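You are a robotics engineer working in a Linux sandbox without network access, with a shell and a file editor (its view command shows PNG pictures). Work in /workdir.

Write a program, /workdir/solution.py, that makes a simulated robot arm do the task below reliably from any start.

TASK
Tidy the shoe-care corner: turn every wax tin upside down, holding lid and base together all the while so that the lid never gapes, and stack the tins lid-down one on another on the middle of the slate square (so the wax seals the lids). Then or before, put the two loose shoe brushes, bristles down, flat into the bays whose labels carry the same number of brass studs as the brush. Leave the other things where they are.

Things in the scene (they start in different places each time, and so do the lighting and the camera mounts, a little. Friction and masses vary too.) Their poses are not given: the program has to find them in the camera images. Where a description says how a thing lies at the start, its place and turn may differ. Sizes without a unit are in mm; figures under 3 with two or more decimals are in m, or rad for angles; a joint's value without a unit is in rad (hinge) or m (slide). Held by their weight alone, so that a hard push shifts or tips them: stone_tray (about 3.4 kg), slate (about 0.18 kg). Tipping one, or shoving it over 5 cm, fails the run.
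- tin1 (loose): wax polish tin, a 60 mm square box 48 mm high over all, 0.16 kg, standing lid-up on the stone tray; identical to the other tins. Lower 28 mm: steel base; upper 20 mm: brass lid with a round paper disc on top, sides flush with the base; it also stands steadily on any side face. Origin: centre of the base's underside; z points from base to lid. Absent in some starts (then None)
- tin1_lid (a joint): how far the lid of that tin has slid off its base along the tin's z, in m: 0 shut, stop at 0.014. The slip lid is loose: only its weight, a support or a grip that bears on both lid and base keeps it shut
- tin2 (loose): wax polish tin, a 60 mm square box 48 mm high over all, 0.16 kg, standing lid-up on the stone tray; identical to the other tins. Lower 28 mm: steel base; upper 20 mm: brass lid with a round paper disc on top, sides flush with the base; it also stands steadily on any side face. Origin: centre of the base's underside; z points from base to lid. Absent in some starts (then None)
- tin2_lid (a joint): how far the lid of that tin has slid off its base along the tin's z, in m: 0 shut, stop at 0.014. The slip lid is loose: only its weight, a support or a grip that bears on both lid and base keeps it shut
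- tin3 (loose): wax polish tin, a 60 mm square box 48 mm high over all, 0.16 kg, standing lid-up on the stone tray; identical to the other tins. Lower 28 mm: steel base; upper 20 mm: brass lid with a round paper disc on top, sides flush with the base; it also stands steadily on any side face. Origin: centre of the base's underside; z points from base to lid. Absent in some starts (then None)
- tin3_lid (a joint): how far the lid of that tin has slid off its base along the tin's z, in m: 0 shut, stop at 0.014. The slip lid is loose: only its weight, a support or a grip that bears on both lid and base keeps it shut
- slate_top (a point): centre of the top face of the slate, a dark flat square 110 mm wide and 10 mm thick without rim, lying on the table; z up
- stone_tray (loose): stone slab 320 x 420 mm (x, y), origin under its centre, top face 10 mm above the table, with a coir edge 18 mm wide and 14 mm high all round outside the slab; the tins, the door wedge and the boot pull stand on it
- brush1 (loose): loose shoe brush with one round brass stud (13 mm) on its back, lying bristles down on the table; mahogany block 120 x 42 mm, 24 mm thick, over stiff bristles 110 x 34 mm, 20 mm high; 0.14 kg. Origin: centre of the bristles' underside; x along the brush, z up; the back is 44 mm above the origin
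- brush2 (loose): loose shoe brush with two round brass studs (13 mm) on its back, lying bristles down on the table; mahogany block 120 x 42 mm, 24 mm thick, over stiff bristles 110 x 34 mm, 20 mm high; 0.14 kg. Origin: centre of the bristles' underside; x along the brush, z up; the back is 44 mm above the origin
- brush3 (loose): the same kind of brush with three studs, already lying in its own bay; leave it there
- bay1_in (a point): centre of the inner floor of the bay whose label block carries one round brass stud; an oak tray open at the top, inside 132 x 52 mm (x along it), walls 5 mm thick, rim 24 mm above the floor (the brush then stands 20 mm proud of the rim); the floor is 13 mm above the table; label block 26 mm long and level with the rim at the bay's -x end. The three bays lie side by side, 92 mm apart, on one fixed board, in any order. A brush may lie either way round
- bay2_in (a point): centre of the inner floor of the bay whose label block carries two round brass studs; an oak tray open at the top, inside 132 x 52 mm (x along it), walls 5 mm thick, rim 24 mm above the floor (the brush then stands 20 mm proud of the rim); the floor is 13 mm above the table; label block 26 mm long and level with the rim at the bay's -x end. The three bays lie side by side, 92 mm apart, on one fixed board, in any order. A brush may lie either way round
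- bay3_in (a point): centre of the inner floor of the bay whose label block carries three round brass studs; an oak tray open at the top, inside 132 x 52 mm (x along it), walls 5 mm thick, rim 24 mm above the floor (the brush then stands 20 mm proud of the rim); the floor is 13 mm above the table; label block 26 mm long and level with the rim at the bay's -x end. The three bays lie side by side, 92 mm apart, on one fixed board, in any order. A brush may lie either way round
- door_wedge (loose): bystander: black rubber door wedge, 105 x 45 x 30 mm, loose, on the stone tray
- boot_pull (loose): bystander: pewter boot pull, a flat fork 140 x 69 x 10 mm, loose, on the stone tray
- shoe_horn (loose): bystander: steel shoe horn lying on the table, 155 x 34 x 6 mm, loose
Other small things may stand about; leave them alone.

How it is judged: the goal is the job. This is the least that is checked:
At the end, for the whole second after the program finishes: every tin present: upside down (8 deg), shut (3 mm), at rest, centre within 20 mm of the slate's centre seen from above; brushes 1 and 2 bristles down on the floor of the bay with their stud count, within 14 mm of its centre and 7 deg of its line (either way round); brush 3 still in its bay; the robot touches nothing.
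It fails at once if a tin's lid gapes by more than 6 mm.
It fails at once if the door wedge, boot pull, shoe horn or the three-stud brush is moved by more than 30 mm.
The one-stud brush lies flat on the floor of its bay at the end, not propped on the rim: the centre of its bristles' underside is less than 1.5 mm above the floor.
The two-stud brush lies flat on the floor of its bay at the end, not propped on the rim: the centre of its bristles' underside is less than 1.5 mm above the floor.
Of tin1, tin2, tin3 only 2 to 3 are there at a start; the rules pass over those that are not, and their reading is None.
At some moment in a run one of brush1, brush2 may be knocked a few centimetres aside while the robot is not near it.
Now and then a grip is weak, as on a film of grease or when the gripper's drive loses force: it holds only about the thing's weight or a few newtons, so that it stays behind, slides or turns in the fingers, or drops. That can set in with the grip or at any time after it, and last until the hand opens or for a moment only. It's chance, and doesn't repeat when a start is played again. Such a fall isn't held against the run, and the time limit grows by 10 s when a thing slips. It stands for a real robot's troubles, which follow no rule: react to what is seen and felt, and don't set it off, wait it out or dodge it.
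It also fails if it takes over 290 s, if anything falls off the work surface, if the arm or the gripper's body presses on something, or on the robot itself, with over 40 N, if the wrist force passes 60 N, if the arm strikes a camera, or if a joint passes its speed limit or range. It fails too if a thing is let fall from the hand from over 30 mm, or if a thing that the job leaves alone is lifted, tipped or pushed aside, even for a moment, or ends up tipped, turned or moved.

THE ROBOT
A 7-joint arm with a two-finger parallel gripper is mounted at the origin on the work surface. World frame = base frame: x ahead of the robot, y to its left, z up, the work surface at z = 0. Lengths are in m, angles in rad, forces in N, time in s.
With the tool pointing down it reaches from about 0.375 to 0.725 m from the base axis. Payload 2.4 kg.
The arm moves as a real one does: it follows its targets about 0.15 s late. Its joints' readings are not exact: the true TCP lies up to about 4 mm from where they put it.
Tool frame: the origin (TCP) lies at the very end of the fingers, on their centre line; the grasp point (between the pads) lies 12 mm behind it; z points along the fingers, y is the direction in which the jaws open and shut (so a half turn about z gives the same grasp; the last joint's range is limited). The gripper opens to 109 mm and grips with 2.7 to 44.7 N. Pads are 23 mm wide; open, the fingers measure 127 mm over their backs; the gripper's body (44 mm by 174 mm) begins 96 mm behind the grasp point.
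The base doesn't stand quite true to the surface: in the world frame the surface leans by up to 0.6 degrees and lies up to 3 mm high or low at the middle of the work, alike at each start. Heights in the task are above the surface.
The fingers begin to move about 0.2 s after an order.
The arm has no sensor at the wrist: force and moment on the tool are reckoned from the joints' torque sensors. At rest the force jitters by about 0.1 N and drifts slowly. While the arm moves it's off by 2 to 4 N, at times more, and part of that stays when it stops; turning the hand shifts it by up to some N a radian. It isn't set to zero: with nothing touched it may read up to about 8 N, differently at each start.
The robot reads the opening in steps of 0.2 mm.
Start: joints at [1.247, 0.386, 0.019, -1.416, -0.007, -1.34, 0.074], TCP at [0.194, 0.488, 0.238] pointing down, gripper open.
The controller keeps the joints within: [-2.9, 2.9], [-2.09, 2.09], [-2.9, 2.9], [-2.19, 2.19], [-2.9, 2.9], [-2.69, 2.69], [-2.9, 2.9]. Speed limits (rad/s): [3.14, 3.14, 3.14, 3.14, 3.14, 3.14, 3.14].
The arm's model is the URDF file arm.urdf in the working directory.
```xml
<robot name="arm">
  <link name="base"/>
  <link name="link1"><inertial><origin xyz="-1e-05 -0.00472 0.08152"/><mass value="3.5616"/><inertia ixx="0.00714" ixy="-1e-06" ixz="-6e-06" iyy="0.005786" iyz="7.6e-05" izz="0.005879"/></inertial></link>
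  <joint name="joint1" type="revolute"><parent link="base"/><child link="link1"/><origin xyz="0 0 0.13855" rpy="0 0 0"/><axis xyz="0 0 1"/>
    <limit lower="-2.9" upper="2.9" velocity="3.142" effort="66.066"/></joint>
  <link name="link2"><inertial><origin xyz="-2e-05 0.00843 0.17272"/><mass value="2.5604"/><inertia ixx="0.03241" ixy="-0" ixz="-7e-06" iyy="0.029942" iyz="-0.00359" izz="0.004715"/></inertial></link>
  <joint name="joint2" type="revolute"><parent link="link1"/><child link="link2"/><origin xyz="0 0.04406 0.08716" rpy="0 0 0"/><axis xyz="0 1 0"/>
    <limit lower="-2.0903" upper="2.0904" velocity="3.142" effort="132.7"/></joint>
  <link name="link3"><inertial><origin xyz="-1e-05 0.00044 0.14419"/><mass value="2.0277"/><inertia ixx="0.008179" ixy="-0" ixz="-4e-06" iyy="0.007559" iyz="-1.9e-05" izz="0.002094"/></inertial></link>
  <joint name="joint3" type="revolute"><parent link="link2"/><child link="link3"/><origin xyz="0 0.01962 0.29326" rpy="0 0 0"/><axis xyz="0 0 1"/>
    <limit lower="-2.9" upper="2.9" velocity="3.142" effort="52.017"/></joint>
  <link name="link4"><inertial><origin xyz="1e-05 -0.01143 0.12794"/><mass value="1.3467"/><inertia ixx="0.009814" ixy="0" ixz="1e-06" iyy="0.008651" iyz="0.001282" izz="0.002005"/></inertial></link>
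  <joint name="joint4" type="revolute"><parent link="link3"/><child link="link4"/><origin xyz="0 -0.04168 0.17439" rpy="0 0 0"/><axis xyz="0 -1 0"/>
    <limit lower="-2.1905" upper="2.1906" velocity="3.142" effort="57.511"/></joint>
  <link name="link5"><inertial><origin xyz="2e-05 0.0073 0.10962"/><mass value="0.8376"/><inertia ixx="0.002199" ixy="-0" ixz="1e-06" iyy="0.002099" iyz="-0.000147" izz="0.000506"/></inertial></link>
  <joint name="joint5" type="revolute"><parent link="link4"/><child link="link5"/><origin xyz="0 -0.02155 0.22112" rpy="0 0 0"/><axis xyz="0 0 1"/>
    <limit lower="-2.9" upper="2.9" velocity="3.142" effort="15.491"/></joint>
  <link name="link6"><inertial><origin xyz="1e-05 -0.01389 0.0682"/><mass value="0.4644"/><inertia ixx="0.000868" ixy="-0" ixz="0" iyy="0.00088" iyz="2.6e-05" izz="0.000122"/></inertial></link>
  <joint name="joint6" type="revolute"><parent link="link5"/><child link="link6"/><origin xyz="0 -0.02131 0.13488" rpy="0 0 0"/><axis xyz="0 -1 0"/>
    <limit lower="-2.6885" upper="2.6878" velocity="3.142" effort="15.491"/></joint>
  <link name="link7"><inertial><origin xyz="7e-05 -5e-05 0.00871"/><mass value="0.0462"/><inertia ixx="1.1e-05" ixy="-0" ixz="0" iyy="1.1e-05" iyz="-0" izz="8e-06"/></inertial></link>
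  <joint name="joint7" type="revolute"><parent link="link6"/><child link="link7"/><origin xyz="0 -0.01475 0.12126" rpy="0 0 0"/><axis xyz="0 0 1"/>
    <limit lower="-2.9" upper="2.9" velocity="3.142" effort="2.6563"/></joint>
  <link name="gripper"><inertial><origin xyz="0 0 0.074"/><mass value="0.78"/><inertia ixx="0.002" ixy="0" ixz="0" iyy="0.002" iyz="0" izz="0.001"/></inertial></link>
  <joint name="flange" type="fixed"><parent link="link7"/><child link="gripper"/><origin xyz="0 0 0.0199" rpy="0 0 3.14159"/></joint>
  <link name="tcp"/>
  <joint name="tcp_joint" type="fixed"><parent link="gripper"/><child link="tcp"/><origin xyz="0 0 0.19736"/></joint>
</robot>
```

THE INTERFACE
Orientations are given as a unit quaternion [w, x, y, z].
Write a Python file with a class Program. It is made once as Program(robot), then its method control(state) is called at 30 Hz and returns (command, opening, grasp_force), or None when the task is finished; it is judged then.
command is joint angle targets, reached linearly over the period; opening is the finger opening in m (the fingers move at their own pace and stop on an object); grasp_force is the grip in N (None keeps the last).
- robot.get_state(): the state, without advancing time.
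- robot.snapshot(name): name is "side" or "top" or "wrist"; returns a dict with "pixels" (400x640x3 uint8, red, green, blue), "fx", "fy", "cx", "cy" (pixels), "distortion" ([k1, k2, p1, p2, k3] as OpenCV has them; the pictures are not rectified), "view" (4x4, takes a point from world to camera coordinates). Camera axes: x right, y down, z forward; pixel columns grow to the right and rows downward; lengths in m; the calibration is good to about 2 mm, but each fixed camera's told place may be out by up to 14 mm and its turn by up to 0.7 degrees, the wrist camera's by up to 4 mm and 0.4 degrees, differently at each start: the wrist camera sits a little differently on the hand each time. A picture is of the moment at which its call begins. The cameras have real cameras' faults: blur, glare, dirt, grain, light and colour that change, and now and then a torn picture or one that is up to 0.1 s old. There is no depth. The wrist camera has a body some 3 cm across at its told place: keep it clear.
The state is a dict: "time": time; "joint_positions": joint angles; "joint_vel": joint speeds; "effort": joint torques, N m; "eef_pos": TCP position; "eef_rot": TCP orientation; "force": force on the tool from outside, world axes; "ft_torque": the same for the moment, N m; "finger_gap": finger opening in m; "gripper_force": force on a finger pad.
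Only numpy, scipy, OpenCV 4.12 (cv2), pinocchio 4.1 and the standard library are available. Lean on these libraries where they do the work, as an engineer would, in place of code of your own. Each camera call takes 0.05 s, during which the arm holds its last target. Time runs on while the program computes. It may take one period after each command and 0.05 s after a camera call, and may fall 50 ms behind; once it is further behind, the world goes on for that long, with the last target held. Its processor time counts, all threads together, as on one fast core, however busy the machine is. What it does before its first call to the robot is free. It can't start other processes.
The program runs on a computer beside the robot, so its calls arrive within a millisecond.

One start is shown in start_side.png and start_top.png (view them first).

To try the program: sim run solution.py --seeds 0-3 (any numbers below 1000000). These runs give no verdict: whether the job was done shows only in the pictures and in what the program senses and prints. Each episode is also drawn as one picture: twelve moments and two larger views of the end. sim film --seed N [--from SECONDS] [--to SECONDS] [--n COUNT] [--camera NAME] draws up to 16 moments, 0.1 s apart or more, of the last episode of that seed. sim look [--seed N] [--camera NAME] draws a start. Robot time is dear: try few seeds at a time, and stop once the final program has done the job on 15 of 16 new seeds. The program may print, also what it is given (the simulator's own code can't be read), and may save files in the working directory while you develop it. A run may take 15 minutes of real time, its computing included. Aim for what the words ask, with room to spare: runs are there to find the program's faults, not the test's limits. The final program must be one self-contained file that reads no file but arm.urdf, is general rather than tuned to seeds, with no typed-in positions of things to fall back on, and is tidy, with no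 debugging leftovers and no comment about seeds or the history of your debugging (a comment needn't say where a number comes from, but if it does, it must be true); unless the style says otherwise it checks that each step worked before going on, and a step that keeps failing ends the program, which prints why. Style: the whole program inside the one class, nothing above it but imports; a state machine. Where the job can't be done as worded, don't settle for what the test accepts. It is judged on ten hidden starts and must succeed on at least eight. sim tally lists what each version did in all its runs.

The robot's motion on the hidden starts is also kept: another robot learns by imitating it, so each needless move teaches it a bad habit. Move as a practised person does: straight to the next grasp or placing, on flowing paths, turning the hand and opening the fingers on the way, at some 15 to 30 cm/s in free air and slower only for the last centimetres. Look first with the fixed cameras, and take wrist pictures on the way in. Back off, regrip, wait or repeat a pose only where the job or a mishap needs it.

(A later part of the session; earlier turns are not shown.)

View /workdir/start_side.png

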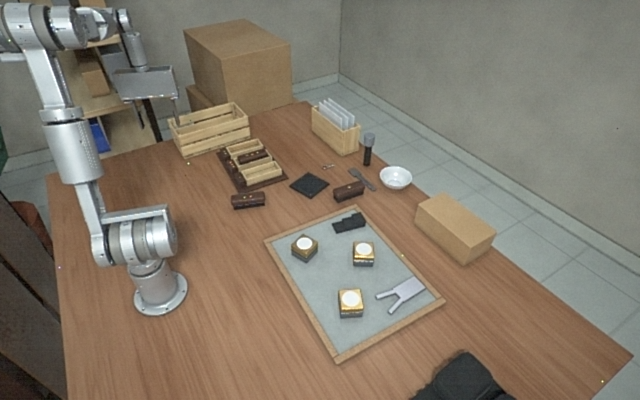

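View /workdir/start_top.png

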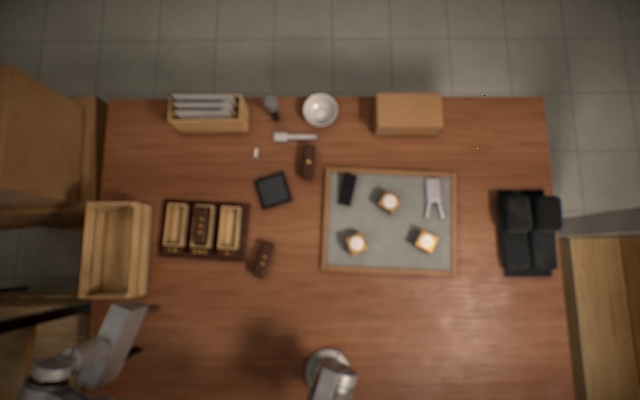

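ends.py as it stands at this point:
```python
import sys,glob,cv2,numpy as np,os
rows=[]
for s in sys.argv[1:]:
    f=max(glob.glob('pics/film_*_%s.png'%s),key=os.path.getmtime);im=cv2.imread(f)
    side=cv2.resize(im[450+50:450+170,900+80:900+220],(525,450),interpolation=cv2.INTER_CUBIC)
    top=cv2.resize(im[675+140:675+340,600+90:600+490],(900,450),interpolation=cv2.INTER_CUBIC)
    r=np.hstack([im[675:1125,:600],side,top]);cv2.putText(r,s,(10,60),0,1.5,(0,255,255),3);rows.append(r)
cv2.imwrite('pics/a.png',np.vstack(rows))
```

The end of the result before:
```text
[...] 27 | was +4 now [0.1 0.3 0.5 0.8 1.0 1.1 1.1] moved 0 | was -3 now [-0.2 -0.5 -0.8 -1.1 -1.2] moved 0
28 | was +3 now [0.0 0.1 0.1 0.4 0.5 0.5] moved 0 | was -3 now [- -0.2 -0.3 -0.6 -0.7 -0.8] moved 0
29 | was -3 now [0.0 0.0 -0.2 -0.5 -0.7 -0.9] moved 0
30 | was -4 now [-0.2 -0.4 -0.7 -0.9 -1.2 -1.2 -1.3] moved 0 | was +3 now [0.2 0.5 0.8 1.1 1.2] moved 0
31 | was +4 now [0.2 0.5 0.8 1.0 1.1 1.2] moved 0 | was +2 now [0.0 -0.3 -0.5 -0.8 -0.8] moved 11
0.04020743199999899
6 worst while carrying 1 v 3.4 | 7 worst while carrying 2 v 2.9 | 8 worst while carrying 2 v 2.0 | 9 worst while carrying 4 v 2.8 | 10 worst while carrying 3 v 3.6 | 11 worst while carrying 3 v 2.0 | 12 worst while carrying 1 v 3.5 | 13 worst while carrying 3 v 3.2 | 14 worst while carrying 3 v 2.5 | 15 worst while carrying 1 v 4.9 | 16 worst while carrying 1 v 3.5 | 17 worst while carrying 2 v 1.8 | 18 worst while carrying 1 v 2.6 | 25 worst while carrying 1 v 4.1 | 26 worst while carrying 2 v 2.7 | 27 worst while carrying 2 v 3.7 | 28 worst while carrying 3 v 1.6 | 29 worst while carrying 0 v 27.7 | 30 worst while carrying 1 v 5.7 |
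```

```bash
cd /workdir && awk 'length>120{print NR": "$0}' solution.py; python -m pyflakes solution.py; md5sum solution.py; sim run solution.py --seeds 400 | grep -v drawn; sim run solution.py --seeds 500-503 | grep -v drawn; python ends.py 500 501 502 503
```

View /workdir/pics/a.png

```text
6327a570b8f5676d65d5ae59f915fa55  solution.py
seed 400: ran (42.55 s, 1.53 s of it while the program computed)
  peaks (forces smoothed over 0.04 s; joint_speed as a share of its limit): {'wrist_N': 10.0, 'joint_speed': 0.86}
  printed:
    Done: 2 tins stacked lid-down, both brushes in their bays.
1 run
seed 500: ran (51.45 s, 1.37 s of it while the program computed)
  peaks (forces smoothed over 0.04 s; joint_speed as a share of its limit): {'wrist_N': 11.07, 'joint_speed': 0.78}
  printed:
    Done: 3 tins stacked lid-down, both brushes in their bays.
seed 501: ran (56.63 s, 1.38 s of it while the program computed)
  peaks (forces smoothed over 0.04 s; joint_speed as a share of its limit): {'wrist_N': 8.26, 'joint_speed': 0.78}
  printed:
    34.9 s: the tin is held too weakly.
    44.1 s: the tin is held too weakly.
    Done: 3 tins stacked lid-down, both brushes in their bays.
seed 502: ran (43.04 s, 1.32 s of it while the program computed)
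  peaks (forces smoothed over 0.04 s; joint_speed as a share of its limit): {'wrist_N': 7.77, 'joint_speed': 0.83}
  printed:
    Done: 2 tins stacked lid-down, both brushes in their bays.
seed 503: ran (52.89 s, 1.32 s of it while the program computed)
  peaks (forces smoothed over 0.04 s; joint_speed as a share of its limit): {'wrist_N': 7.15, 'joint_speed': 0.9}
  printed:
    Done: 3 tins stacked lid-down, both brushes in their bays.
4 run
```

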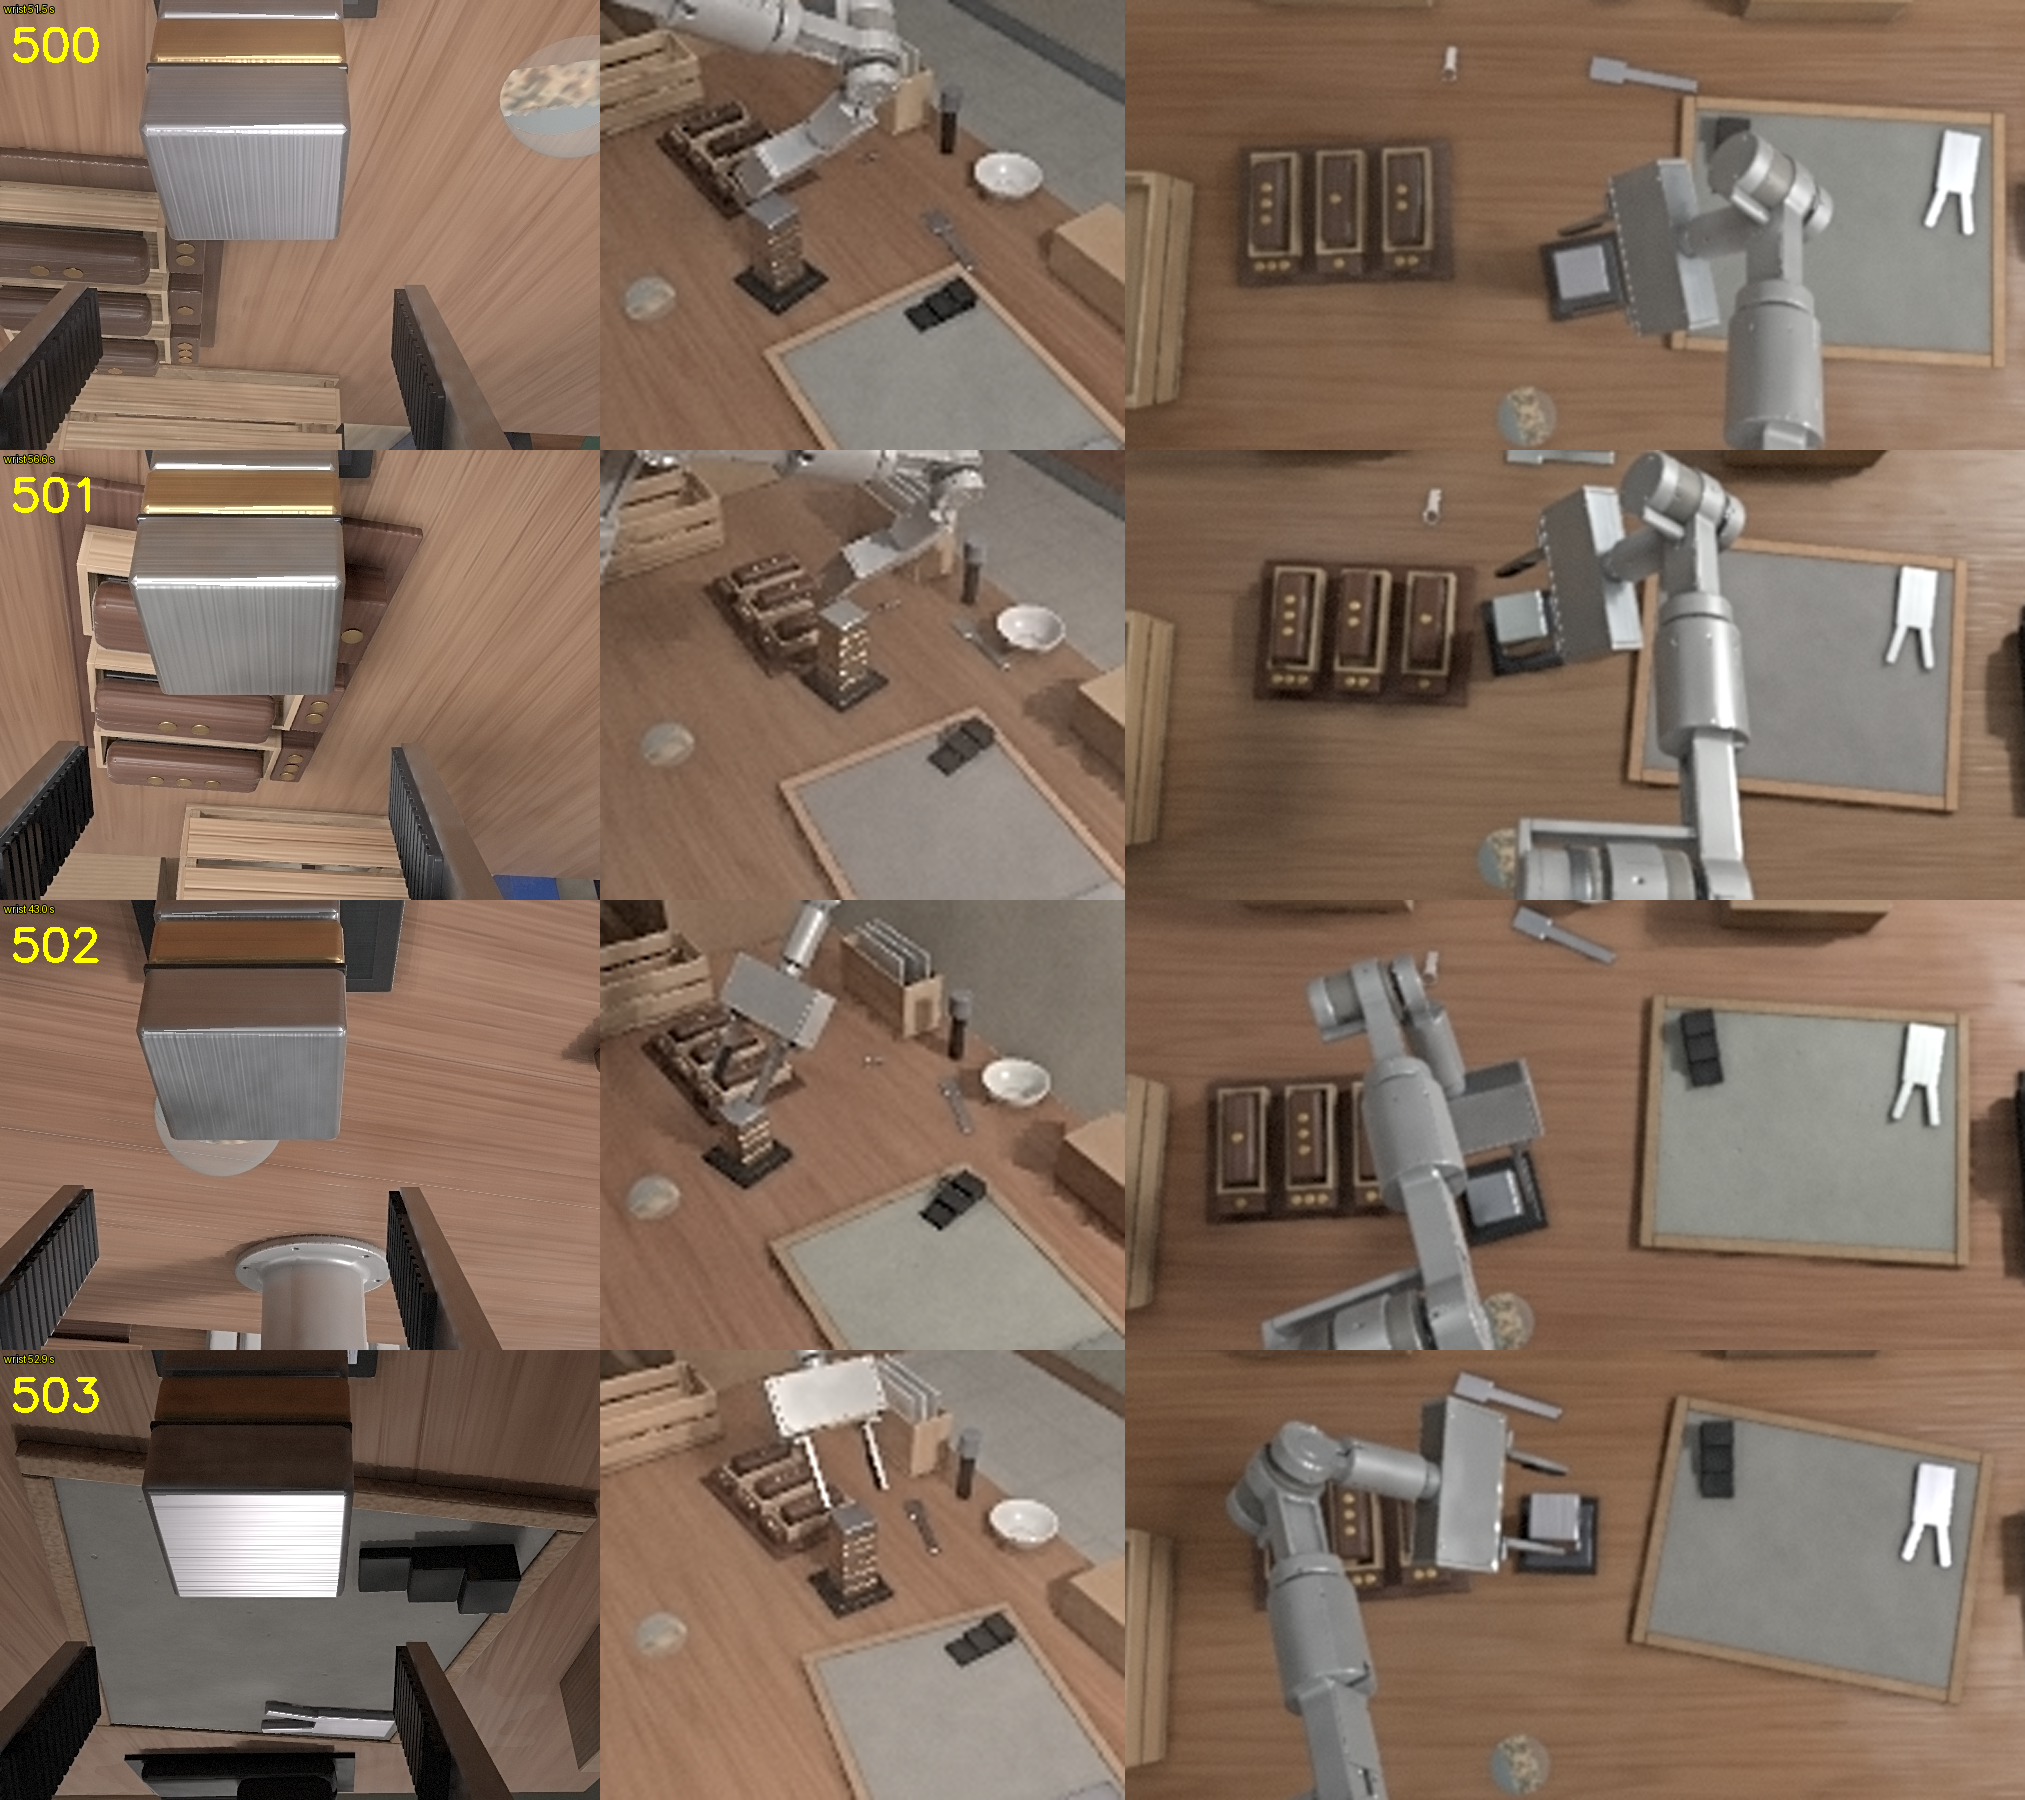

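```bash
cd /workdir && sim run solution.py --seeds 504-507 | grep -v drawn; python ends.py 504 505 506 507
```

View /workdir/pics/a.png

```text
seed 504: ran (54.67 s, 1.52 s of it while the program computed)
  peaks (forces smoothed over 0.04 s; joint_speed as a share of its limit): {'wrist_N': 7.38, 'joint_speed': 0.91}
  printed:
    Done: 3 tins stacked lid-down, both brushes in their bays.
seed 505: ran (44.72 s, 1.33 s of it while the program computed)
  peaks (forces smoothed over 0.04 s; joint_speed as a share of its limit): {'wrist_N': 10.9, 'joint_speed': 0.71}
  printed:
    24.6 s: the tin is held too weakly.
    Done: 2 tins stacked lid-down, both brushes in their bays.
seed 506: ran (53.91 s, 1.41 s of it while the program computed)
  peaks (forces smoothed over 0.04 s; joint_speed as a share of its limit): {'wrist_N': 9.0, 'joint_speed': 0.8}
  printed:
    23.0 s: the tin is held too weakly.
    Done: 3 tins stacked lid-down, both brushes in their bays.
seed 507: ran (57.97 s, 1.53 s of it while the program computed)
  peaks (forces smoothed over 0.04 s; joint_speed as a share of its limit): {'wrist_N': 8.84, 'joint_speed': 0.83}
  printed:
    5.9 s: the brush is held too weakly.
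    25.3 s: the tin is held too weakly.
    27.4 s: the tin is held too weakly.
    Done: 3 tins stacked lid-down, both brushes in their bays.
4 run
```

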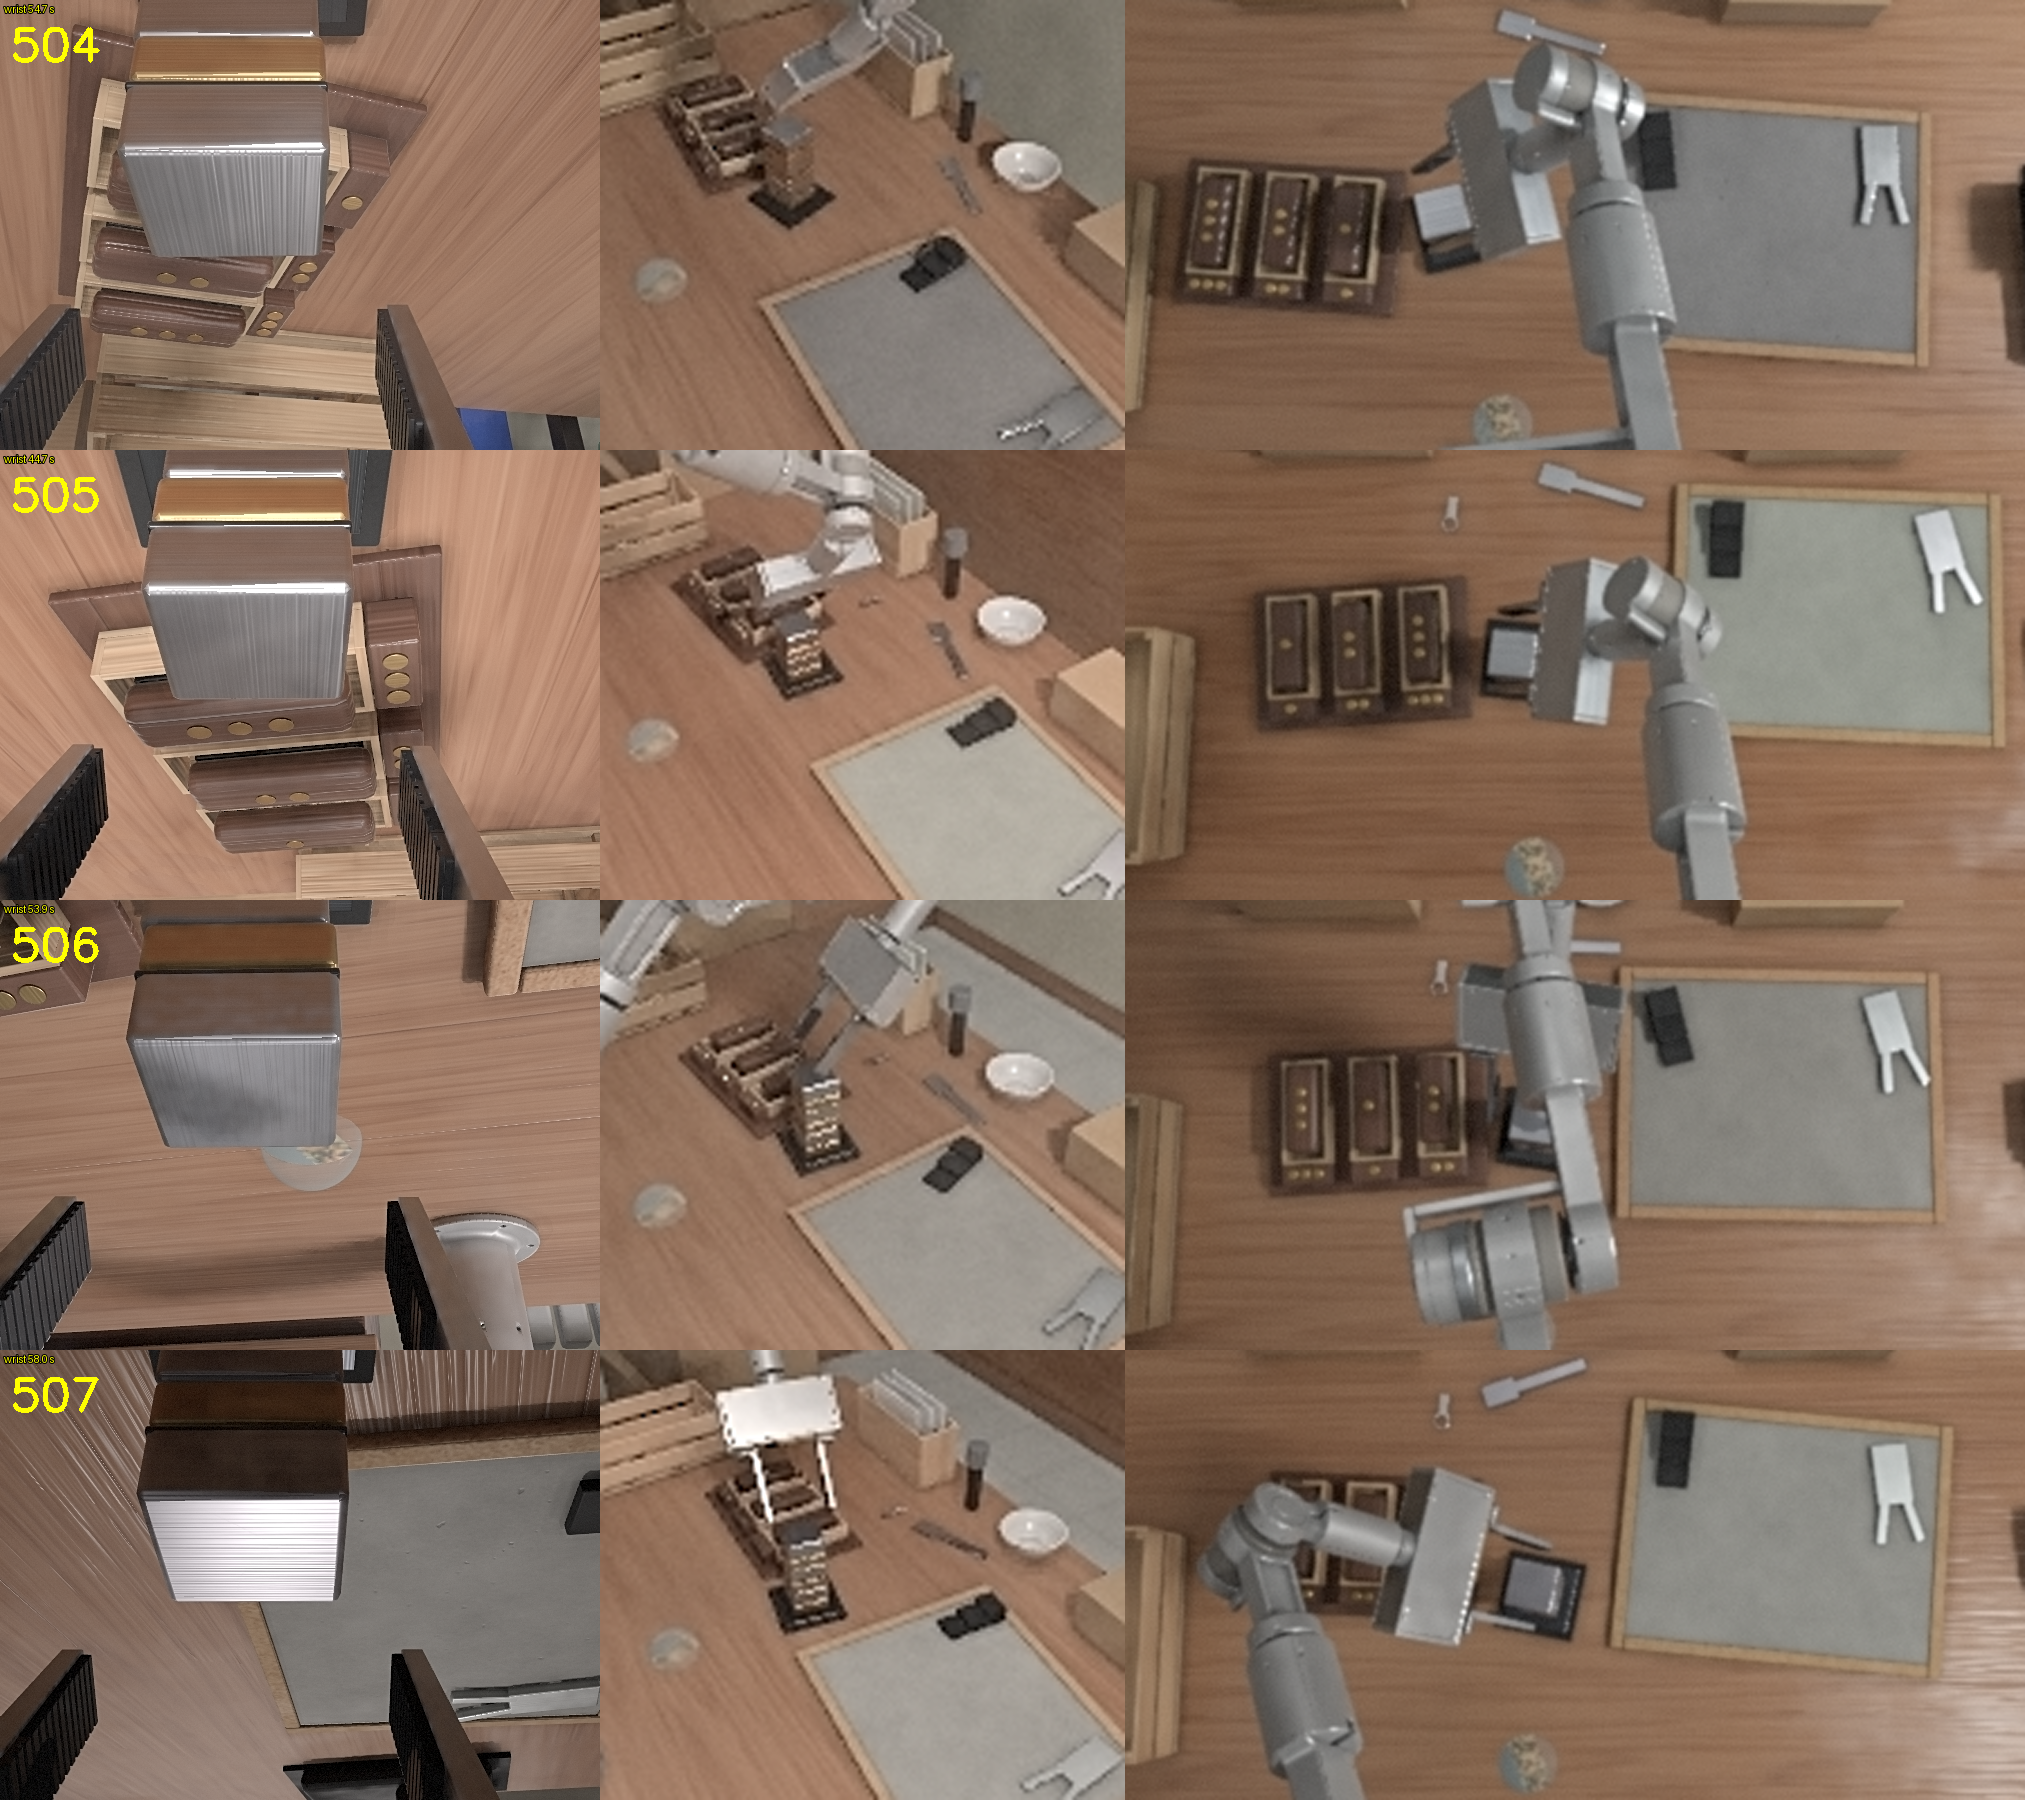

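```bash
cd /workdir && sim run solution.py --seeds 508-511 | grep -v drawn; python ends.py 508 509 510 511
```

View /workdir/pics/a.png

```text
seed 508: ran (44.03 s, 1.46 s of it while the program computed)
  peaks (forces smoothed over 0.04 s; joint_speed as a share of its limit): {'wrist_N': 8.7, 'joint_speed': 0.81}
  printed:
    36.3 s: the tin is held too weakly.
    Done: 2 tins stacked lid-down, both brushes in their bays.
seed 509: ran (52.81 s, 1.51 s of it while the program computed)
  peaks (forces smoothed over 0.04 s; joint_speed as a share of its limit): {'wrist_N': 9.65, 'joint_speed': 0.7}
  printed:
    33.9 s: the tin is held too weakly.
    Done: 3 tins stacked lid-down, both brushes in their bays.
seed 510: ran (43.67 s, 1.38 s of it while the program computed)
  peaks (forces smoothed over 0.04 s; joint_speed as a share of its limit): {'wrist_N': 8.52, 'joint_speed': 0.77}
  printed:
    12.9 s: the brush is held too weakly.
    Done: 2 tins stacked lid-down, both brushes in their bays.
seed 511: ran (42.45 s, 1.48 s of it while the program computed)
  peaks (forces smoothed over 0.04 s; joint_speed as a share of its limit): {'wrist_N': 8.1, 'joint_speed': 0.89}
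  printed:
    Done: 2 tins stacked lid-down, both brushes in their bays.
4 run
```

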